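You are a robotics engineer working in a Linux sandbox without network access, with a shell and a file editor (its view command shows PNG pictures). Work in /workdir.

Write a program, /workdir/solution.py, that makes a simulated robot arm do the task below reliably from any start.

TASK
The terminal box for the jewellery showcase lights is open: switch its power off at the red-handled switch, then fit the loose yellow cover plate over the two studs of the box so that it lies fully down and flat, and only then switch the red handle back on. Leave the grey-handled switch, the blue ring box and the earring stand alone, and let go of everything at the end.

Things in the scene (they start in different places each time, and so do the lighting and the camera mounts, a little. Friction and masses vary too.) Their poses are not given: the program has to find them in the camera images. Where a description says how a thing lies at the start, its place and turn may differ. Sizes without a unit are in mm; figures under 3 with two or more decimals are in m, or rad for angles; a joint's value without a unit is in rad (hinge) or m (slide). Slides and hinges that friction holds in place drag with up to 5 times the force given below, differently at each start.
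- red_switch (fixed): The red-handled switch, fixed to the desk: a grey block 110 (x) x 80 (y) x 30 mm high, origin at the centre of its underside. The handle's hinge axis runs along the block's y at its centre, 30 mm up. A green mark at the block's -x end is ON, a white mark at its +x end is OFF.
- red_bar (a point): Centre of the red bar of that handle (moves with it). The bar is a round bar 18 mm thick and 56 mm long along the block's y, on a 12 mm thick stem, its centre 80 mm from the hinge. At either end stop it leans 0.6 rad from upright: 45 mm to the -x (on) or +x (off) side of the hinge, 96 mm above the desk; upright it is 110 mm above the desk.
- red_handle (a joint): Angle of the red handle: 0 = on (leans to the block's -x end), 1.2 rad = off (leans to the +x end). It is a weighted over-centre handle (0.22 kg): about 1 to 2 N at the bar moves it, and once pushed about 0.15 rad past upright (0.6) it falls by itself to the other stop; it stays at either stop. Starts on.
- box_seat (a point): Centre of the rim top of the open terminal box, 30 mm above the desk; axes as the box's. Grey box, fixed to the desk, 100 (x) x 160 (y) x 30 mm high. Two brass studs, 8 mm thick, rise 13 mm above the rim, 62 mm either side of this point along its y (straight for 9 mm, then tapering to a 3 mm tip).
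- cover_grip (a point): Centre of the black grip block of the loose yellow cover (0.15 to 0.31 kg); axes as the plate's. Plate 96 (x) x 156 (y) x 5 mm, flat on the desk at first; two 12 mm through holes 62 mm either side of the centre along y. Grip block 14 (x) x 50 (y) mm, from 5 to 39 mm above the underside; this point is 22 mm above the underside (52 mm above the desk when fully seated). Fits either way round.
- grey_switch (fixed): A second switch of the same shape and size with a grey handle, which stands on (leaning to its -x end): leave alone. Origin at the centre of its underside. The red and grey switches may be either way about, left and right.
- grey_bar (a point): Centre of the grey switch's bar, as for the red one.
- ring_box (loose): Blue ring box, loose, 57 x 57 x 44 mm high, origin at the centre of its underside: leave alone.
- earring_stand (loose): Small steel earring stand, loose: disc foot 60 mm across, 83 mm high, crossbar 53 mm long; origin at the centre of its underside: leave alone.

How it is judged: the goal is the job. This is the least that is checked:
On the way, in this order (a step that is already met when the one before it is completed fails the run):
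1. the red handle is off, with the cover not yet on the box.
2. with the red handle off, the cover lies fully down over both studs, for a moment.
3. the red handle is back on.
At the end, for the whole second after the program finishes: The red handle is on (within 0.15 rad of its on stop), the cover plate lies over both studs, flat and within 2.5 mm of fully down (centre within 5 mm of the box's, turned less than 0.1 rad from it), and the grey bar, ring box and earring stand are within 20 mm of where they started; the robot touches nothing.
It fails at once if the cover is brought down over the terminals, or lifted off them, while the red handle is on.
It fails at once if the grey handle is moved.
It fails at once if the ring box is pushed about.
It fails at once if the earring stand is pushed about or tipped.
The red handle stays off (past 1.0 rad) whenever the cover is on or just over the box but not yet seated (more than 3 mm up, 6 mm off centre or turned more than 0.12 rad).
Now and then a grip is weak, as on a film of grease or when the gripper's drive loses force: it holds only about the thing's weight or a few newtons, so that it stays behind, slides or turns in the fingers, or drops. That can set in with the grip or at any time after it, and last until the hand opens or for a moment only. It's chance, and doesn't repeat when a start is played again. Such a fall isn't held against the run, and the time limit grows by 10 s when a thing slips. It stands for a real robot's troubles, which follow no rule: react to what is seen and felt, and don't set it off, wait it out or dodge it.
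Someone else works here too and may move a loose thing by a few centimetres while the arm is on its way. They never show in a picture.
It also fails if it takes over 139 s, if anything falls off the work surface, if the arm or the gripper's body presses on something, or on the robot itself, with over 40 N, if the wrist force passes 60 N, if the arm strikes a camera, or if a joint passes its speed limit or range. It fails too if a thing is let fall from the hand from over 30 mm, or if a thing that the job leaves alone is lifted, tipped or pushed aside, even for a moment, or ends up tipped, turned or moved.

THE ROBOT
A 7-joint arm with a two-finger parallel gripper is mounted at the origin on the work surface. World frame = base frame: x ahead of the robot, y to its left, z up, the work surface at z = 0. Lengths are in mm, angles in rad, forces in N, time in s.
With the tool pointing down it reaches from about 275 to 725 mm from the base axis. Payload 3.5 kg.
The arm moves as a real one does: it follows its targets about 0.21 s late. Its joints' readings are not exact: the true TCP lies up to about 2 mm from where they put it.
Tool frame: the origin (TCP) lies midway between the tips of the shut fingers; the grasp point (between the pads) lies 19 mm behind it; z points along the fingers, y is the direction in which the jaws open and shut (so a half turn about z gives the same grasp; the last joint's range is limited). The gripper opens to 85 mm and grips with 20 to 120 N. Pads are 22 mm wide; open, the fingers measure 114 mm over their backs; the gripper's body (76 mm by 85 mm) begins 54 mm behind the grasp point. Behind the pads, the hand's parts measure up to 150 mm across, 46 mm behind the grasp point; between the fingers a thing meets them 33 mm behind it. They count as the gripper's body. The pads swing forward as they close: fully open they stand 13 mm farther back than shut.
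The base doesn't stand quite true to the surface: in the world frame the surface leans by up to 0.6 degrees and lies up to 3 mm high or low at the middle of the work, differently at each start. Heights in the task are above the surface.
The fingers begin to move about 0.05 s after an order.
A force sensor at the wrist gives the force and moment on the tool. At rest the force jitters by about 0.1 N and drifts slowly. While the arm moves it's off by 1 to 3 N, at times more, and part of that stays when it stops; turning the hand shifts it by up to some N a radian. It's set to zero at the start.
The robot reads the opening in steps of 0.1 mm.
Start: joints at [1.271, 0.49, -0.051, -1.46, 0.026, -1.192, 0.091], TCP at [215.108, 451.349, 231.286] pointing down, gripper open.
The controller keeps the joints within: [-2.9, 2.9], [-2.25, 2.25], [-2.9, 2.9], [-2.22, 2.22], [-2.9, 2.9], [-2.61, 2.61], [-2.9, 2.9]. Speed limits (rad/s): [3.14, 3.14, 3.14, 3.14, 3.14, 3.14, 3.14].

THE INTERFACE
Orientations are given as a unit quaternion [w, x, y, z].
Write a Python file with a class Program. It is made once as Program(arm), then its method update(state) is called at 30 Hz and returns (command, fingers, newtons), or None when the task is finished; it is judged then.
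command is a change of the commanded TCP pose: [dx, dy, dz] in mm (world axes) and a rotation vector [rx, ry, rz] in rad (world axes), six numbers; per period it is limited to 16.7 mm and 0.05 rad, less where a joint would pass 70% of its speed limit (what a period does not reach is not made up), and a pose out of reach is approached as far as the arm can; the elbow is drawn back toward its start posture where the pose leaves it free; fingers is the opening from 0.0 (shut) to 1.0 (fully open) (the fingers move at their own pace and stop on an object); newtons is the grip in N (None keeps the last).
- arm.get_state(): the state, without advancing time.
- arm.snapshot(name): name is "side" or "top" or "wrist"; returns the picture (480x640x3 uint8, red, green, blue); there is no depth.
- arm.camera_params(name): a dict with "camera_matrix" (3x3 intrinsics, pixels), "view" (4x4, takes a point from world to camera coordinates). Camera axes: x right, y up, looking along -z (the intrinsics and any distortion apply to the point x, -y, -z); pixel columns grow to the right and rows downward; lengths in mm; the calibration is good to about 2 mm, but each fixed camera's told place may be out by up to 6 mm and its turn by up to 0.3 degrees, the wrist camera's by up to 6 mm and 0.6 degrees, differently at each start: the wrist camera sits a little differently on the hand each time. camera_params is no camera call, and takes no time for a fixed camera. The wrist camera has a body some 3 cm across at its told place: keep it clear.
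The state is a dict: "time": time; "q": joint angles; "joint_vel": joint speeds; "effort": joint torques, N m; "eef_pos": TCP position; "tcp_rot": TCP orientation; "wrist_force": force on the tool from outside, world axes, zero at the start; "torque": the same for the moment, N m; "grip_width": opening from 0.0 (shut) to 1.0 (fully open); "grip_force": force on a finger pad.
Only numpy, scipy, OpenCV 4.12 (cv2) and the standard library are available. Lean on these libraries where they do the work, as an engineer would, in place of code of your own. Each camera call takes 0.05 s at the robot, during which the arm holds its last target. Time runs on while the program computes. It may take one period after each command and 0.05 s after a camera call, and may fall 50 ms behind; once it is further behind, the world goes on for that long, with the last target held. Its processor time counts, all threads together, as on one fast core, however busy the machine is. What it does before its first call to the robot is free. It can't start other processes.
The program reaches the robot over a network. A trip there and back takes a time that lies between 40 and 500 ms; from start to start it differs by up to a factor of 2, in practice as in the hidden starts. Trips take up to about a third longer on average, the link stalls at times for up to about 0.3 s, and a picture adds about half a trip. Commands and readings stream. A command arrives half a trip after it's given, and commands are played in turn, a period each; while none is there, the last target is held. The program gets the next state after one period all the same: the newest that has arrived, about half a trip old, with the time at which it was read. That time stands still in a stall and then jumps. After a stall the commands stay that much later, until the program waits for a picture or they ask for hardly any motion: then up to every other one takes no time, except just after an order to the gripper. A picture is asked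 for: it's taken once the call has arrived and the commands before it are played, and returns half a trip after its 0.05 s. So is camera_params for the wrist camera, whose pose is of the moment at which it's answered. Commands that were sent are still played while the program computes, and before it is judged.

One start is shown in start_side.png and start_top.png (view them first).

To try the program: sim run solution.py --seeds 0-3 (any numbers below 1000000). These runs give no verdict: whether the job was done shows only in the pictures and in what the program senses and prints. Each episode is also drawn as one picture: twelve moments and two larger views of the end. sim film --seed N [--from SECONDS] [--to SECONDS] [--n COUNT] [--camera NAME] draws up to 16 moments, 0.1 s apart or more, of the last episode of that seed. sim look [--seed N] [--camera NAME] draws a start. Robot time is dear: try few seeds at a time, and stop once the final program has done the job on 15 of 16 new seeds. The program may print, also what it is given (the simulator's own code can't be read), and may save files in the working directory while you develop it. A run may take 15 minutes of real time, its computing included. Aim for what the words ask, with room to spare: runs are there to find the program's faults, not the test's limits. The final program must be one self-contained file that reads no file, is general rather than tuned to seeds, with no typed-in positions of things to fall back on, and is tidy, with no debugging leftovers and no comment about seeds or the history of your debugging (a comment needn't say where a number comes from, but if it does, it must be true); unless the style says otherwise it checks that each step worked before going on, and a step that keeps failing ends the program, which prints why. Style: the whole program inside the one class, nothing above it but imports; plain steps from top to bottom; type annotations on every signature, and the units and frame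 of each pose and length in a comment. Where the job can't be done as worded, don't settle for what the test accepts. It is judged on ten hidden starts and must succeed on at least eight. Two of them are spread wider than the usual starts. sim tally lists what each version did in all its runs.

View /workdir/start_side.png

View /workdir/start_top.png

```bash
cd /workdir; ls -la; sim --help; sim run --help; sim look --help; sim film --help; nproc; python3 -V
```

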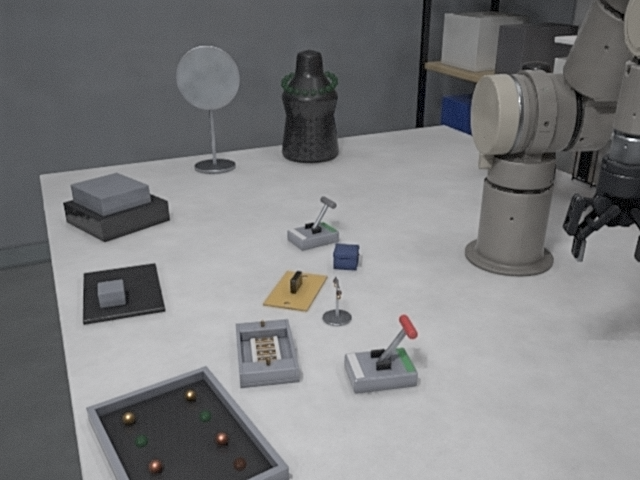

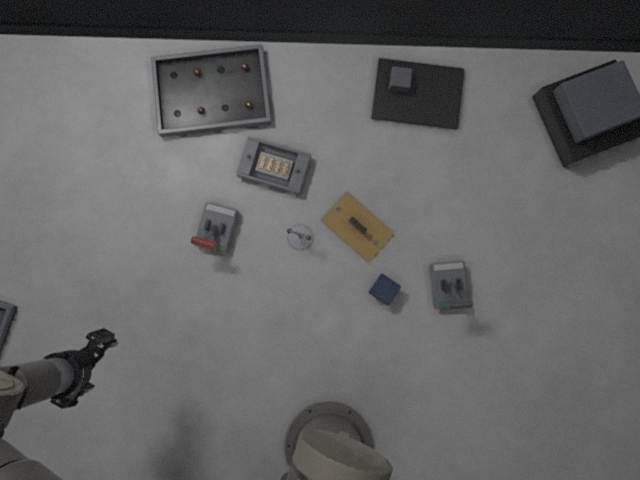

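```text
total 784
drwxr-xr-x  3 agent agent   4096 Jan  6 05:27 .
drwxr-xr-x 23 root  root    4096 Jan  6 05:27 ..
drwxr-xr-x  2 agent agent   4096 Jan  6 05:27 pics
-rw-r--r--  1 agent agent 401416 Jan  1  1970 start_side.png
-rw-r--r--  1 agent agent 383988 Jan  1  1970 start_top.png
usage: sim [-h] {run,look,film,tally} ...

positional arguments:
  {run,look,film,tally}

options:
  -h, --help            show this help message and exit
usage: sim run [-h] [--seeds SEEDS] [--film] program

positional arguments:
  program

options:
  -h, --help     show this help message and exit
  --seeds SEEDS
  --film
usage: sim look [-h] [--seed SEED] [--camera CAMERA]

options:
  -h, --help       show this help message and exit
  --seed SEED
  --camera CAMERA
usage: sim film [-h] [--seed SEED] [--from START] [--to STOP] [--n N]
                [--camera CAMERA]

options:
  -h, --help       show this help message and exit
  --seed SEED
  --from START
  --to STOP
  --n N
  --camera CAMERA
4
Python 3.13.15
```

```bash
cd /workdir; for s in 1 2 3 4 5 6; do sim look --seed $s --camera top; done; sim look --seed 1 --camera wrist; ls pics; sim tally
cat > probe.py <<'E'
import numpy as np, cv2, pickle, time
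class Program:
    def __init__(self, arm):
        self.arm=arm; self.n=0
        np.set_printoptions(precision=4,suppress=True,linewidth=150)
        print(arm.get_state())
        for c in ('top','side','wrist'):
            p=arm.camera_params(c); print(c,p, arm.get_state()['time'])
            im=arm.snapshot(c); print(arm.get_state()['time'])
            cv2.imwrite(f'probe_{c}.png',im[...,::-1])
    def update(self,s):
        self.n+=1
        print(self.n,round(s['time'],3),s['eef_pos'],s['wrist_force'])
        if self.n>45: return None
        return [0,0,3 if self.n<12 else 0,0,0,0],1.0,None
E
sim run probe.py --seeds 0
```

```text
picture: /workdir/pics/look_1.png
picture: /workdir/pics/look_2.png
picture: /workdir/pics/look_3.png
picture: /workdir/pics/look_4.png
picture: /workdir/pics/look_5.png
picture: /workdir/pics/look_6.png
picture: /workdir/pics/look_7.png
look_1.png
look_2.png
look_3.png
look_4.png
look_5.png
look_6.png
look_7.png
no runs yet
seed 0: ran (5.53 s)
  peaks (forces smoothed over 0.04 s; joint_speed as a share of its limit): {'wrist_N': 0.63, 'joint_speed': 0.07}
  printed:
    {'time': 0.0, 'q': array([ 1.2714,  0.4899, -0.0489, -1.4602,  0.0267, -1.1923,  0.0911]), 'joint_vel': array([-0.0016, -0.0018, -0.0019, -0.0001,  0.0022,  0.0061,  0.0002]), 'effort': array([ -0.0689, -75.6482,  -7.5089,  27.139 ,  -1.9843,  -0.0257,   0.0496]), 'eef_pos': array([214.0089, 451.9343, 231.0058]), 'tcp_rot': array([-0.0006,  0.8453,  0.5343, -0.0007]), 'wrist_force': array([0., 0., 0.]), 'torque': array([-0.0018, -0.0012, -0.0027]), 'grip_force': 0.0, 'grip_width': 1.000327868852459}
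    top {'camera_matrix': array([[507.5347,   0.    , 329.258 ],
           [  0.    , 507.5347, 242.1081],
           [  0.    ,   0.    ,   1.    ]]), 'view': array([[   -0.0073,    -1.    ,    -0.0036,   -14.2193],
           [    0.9936,    -0.0077,     0.113 ,  -489.346 ],
           [   -0.113 ,    -0.0027,     0.9936, -1172.3742],
           [    0.    ,     0.    ,     0.    ,     1.    ]])} 0.0
    0.4917
    side {'camera_matrix': array([[627.8185,   0.    , 325.3856],
           [  0.    , 627.8185, 252.8176],
           [  0.    ,   0.    ,   1.    ]]), 'view': array([[   -0.9122,     0.4091,     0.0214,   447.4719],
           [   -0.1632,    -0.4109,     0.8969,    -4.4825],
           [    0.3758,     0.8147,     0.4416, -1509.6372],
           [    0.    ,     0.    ,     0.    ,     1.    ]])} 0.4917
    1.1833
    wrist {'camera_matrix': array([[513.9467,   0.    , 324.7827],
           [  0.    , 513.9467, 240.5701],
           [  0.    ,   0.    ,   1.    ]]), 'view': array([[   0.9035,   -0.4287,   -0.0007,   22.775 ],
           [   0.407 ,    0.8584,   -0.3121, -435.4033],
           [   0.1344,    0.2816,    0.9501, -536.43  ],
           [   0.    ,    0.    ,    0.    ,    1.    ]])} 1.6167
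    2.3083
    1 2.308 [214.0624 451.9679 231.0556] [ 0.0301  0.008  -0.1089]
    2 2.333 [214.0268 451.9868 231.0685] [ 0.1655  0.1892 -0.0711]
    3 2.367 [214.0569 451.9872 231.0643] [-0.1211  0.1079 -0.1428]
    4 2.408 [214.0258 451.9894 231.0496] [ 0.1313 -0.0311 -0.1273]
    5 2.442 [214.0336 451.9885 231.0643] [-0.0183  0.0258 -0.0289]
    6 2.467 [214.0401 451.975  231.0567] [ 0.1397  0.053  -0.0357]
    7 2.508 [214.0321 452.0005 231.0548] [-0.0852  0.0221 -0.0577]
    8 2.542 [214.0448 452.0034 231.0709] [-0.0303 -0.0637 -0.1214]
    9 2.567 [214.0448 451.9732 231.0544] [ 0.0853 -0.1205 -0.0081]
    10 2.6 [214.045  451.9758 231.0539] [0.0233 0.0498 0.0538]
    11 2.642 [214.0532 451.9549 231.04  ] [ 0.0134  0.0702 -0.1882]
    12 2.667 [214.0364 451.9826 231.051 ] [ 0.003  -0.0274 -0.0233]
    13 2.708 [214.0404 451.9855 231.0586] [ 0.0108 -0.0508  0.0745]
    14 2.742 [214.0674 451.9691 231.0543] [ 0.0417 -0.0976 -0.1064]
    15 2.767 [214.0413 451.9834 231.0498] [ 0.1299  0.1538 -0.0676]
    16 2.8 [214.0499 451.9755 231.0527] [ 0.1857 -0.0227 -0.03  ]
    17 2.842 [214.039  452.0259 231.1304] [ 0.2167  0.0072 -0.4653]
    18 2.867 [214.0076 451.979  231.4003] [-0.017  -0.0071 -0.5338]
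    19 2.908 [213.8344 451.7089 232.6545] [ 0.2128 -0.2993 -0.8411]
    20 2.942 [213.7634 451.5337 234.3889] [ 0.4785  0.2403 -0.7225]
    21 2.967 [213.7548 451.4918 236.0007] [-0.1519  0.2703 -0.1028]
    22 3.0 [214.0558 451.4996 238.5037] [-0.4955 -0.8143 -0.2105]
    23 3.042 [214.6047 451.5416 241.9755] [-0.0131 -0.0025  0.2753]
    24 3.067 [214.8677 451.5924 244.1376] [0.1749 0.2865 0.0235]
    25 3.1 [214.9889 451.6661 246.972 ] [0.5182 0.6058 0.141 ]
    26 3.133 [214.9342 451.7593 249.824 ] [-0.1683  0.1111 -0.2775]
    27 3.175 [214.882  451.8112 253.3605] [-0.2666 -0.0952 -0.4894]
    28 3.208 [214.9629 451.8878 256.0821] [-0.2862 -0.3429  0.1145]
    29 3.233 [215.0728 452.0019 257.9476] [ 0.1876 -0.2956  0.0791]
    30 3.267 [215.1947 452.1573 259.9428] [0.2329 0.1266 0.8607]
    31 3.3 [215.2503 452.229  261.3494] [0.09   0.0167 0.3047]
    32 3.342 [215.2425 452.0232 262.3606] [ 0.0321 -0.1381  0.0923]
    33 3.367 [215.1908 451.8484 262.6746] [-0.1375 -0.3244  0.1763]
    34 3.4 [215.1183 451.6271 262.9823] [-0.139  -0.1048  0.1027]
    35 3.442 [215.0225 451.3912 263.1808] [-0.0644  0.0466 -0.0379]
    36 3.475 [214.9981 451.2779 263.2766] [-0.0293  0.0688 -0.1234]
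    37 3.508 [214.9925 451.2287 263.3966] [-0.0222  0.1466 -0.3009]
    38 3.542 [214.9997 451.2046 263.5183] [-0.0461  0.0404 -0.26  ]
    39 3.567 [215.0264 451.2374 263.6302] [-0.0951 -0.0289 -0.0648]
    40 3.6 [215.027  451.221  263.7239] [-0.2657  0.1746 -0.279 ]
    41 3.633 [215.0696 451.2245 263.8373] [-0.2937  0.0521 -0.4449]
    42 3.667 [215.0601 451.2616 263.9173] [-0.029   0.0557 -0.2946]
    43 3.708 [215.0381 451.2834 264.0002] [-0.1249  0.0039 -0.3115]
    44 3.733 [215.0625 451.2766 264.0262] [-0.0418  0.1313 -0.2898]
    45 3.775 [215.0882 451.2681 264.0972] [-0.113   0.0883 -0.1729]
    46 3.808 [215.064  451.3023 264.1269] [-0.182   0.0213 -0.4389]
seed 0 drawn, picture: /workdir/pics/film_1_0.png
1 run
```

```bash
cd /workdir; python3 -c "
import cv2,numpy as np
im=[cv2.imread(f'pics/look_{i}.png') for i in range(1,7)]
print([i.shape for i in im])
cv2.imwrite('m.png',np.vstack([np.hstack(im[:3]),np.hstack(im[3:])]))"
```

View /workdir/m.png

View /workdir/pics/look_7.png

```text
[(480, 640, 3), (480, 640, 3), (480, 640, 3), (480, 640, 3), (480, 640, 3), (480, 640, 3)]
```

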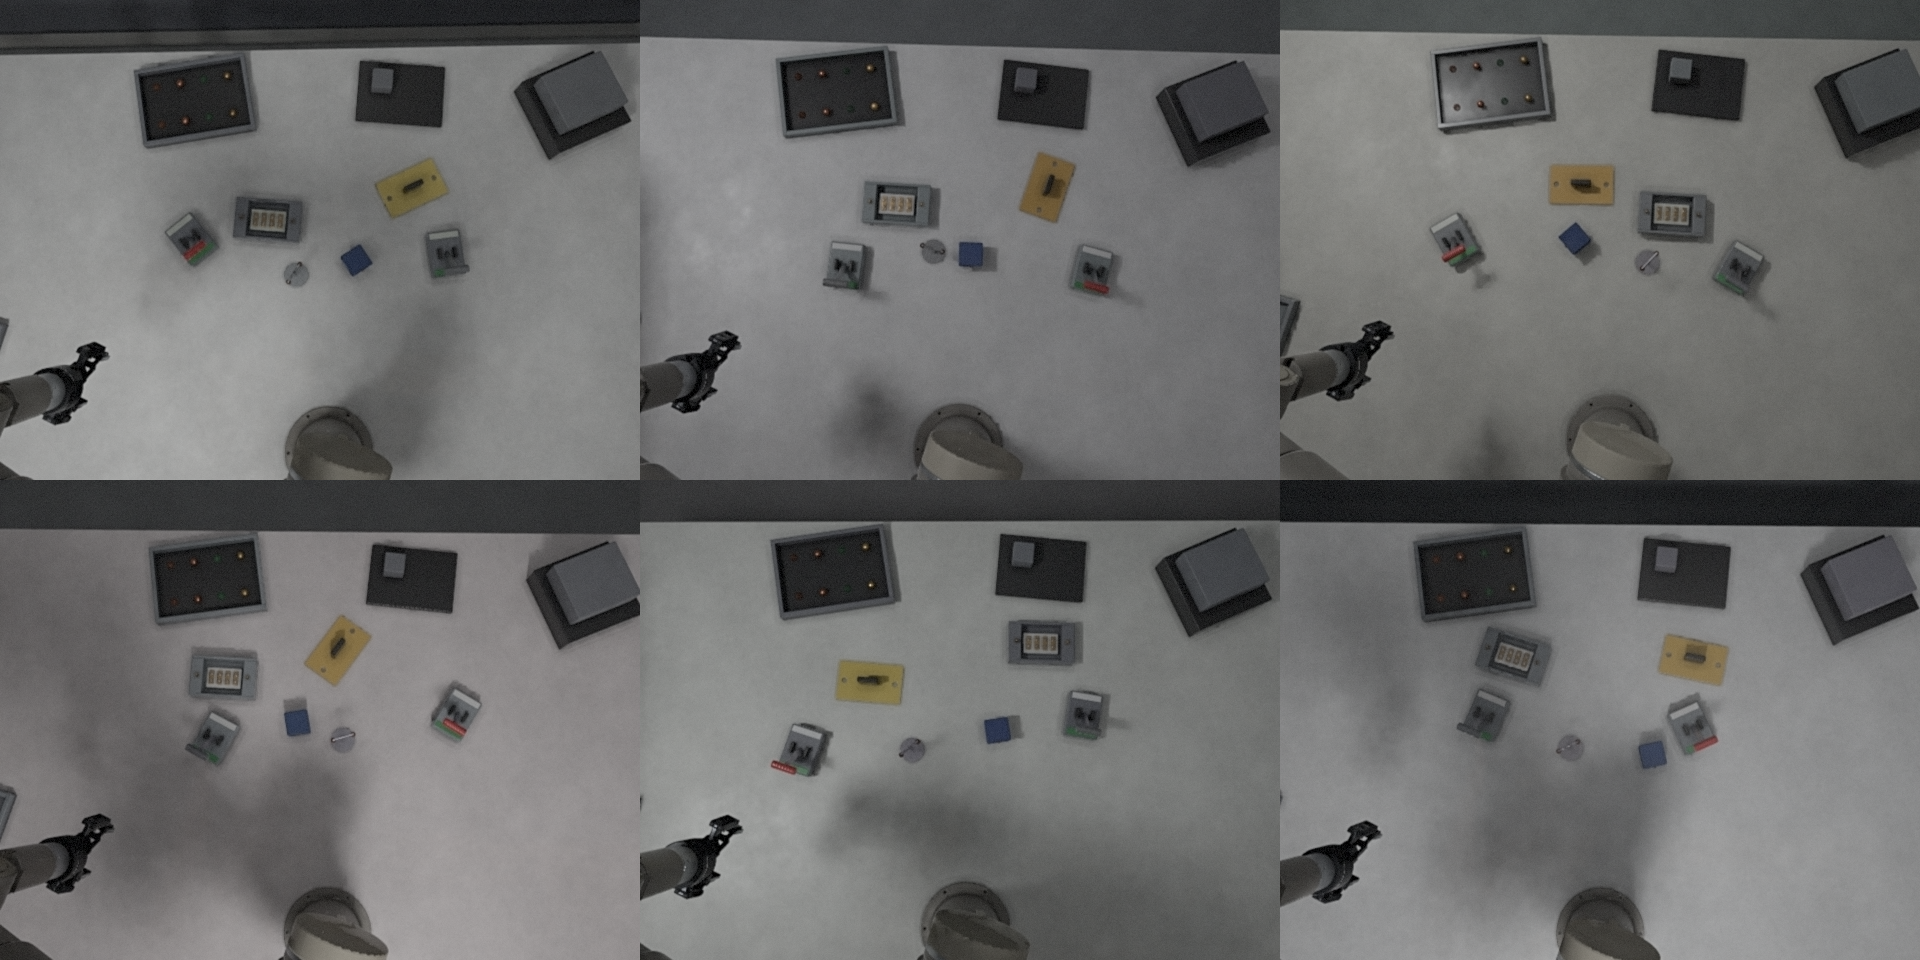

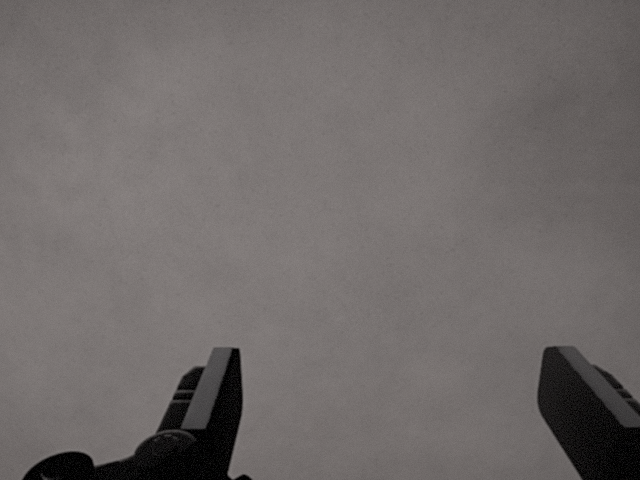

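```bash
cd /workdir; python3 -c "
import cv2,numpy as np
im=[cv2.resize(cv2.imread(f'pics/look_{i}.png')[130:310,140:500],None,fx=2.6,fy=2.6,interpolation=cv2.INTER_CUBIC) for i in range(1,7)]
cv2.imwrite('m.png',np.vstack([np.hstack(im[:2]),np.hstack(im[2:4]),np.hstack(im[4:])]))
im=[]
for i in range(1,7):
    a=cv2.GaussianBlur(cv2.imread(f'pics/look_{i}.png'),(0,0),0.8).astype(float)
    a=a/np.median(a[150:380,100:540].reshape(-1,3),0)
    w=(a[...,2]-a[...,0])
    im.append(np.clip(128+w*400,0,255).astype('u1'))
cv2.imwrite('m2.png',np.vstack([np.hstack(im[:3]),np.hstack(im[3:])]))
"
```

View /workdir/m.png

View /workdir/m2.png

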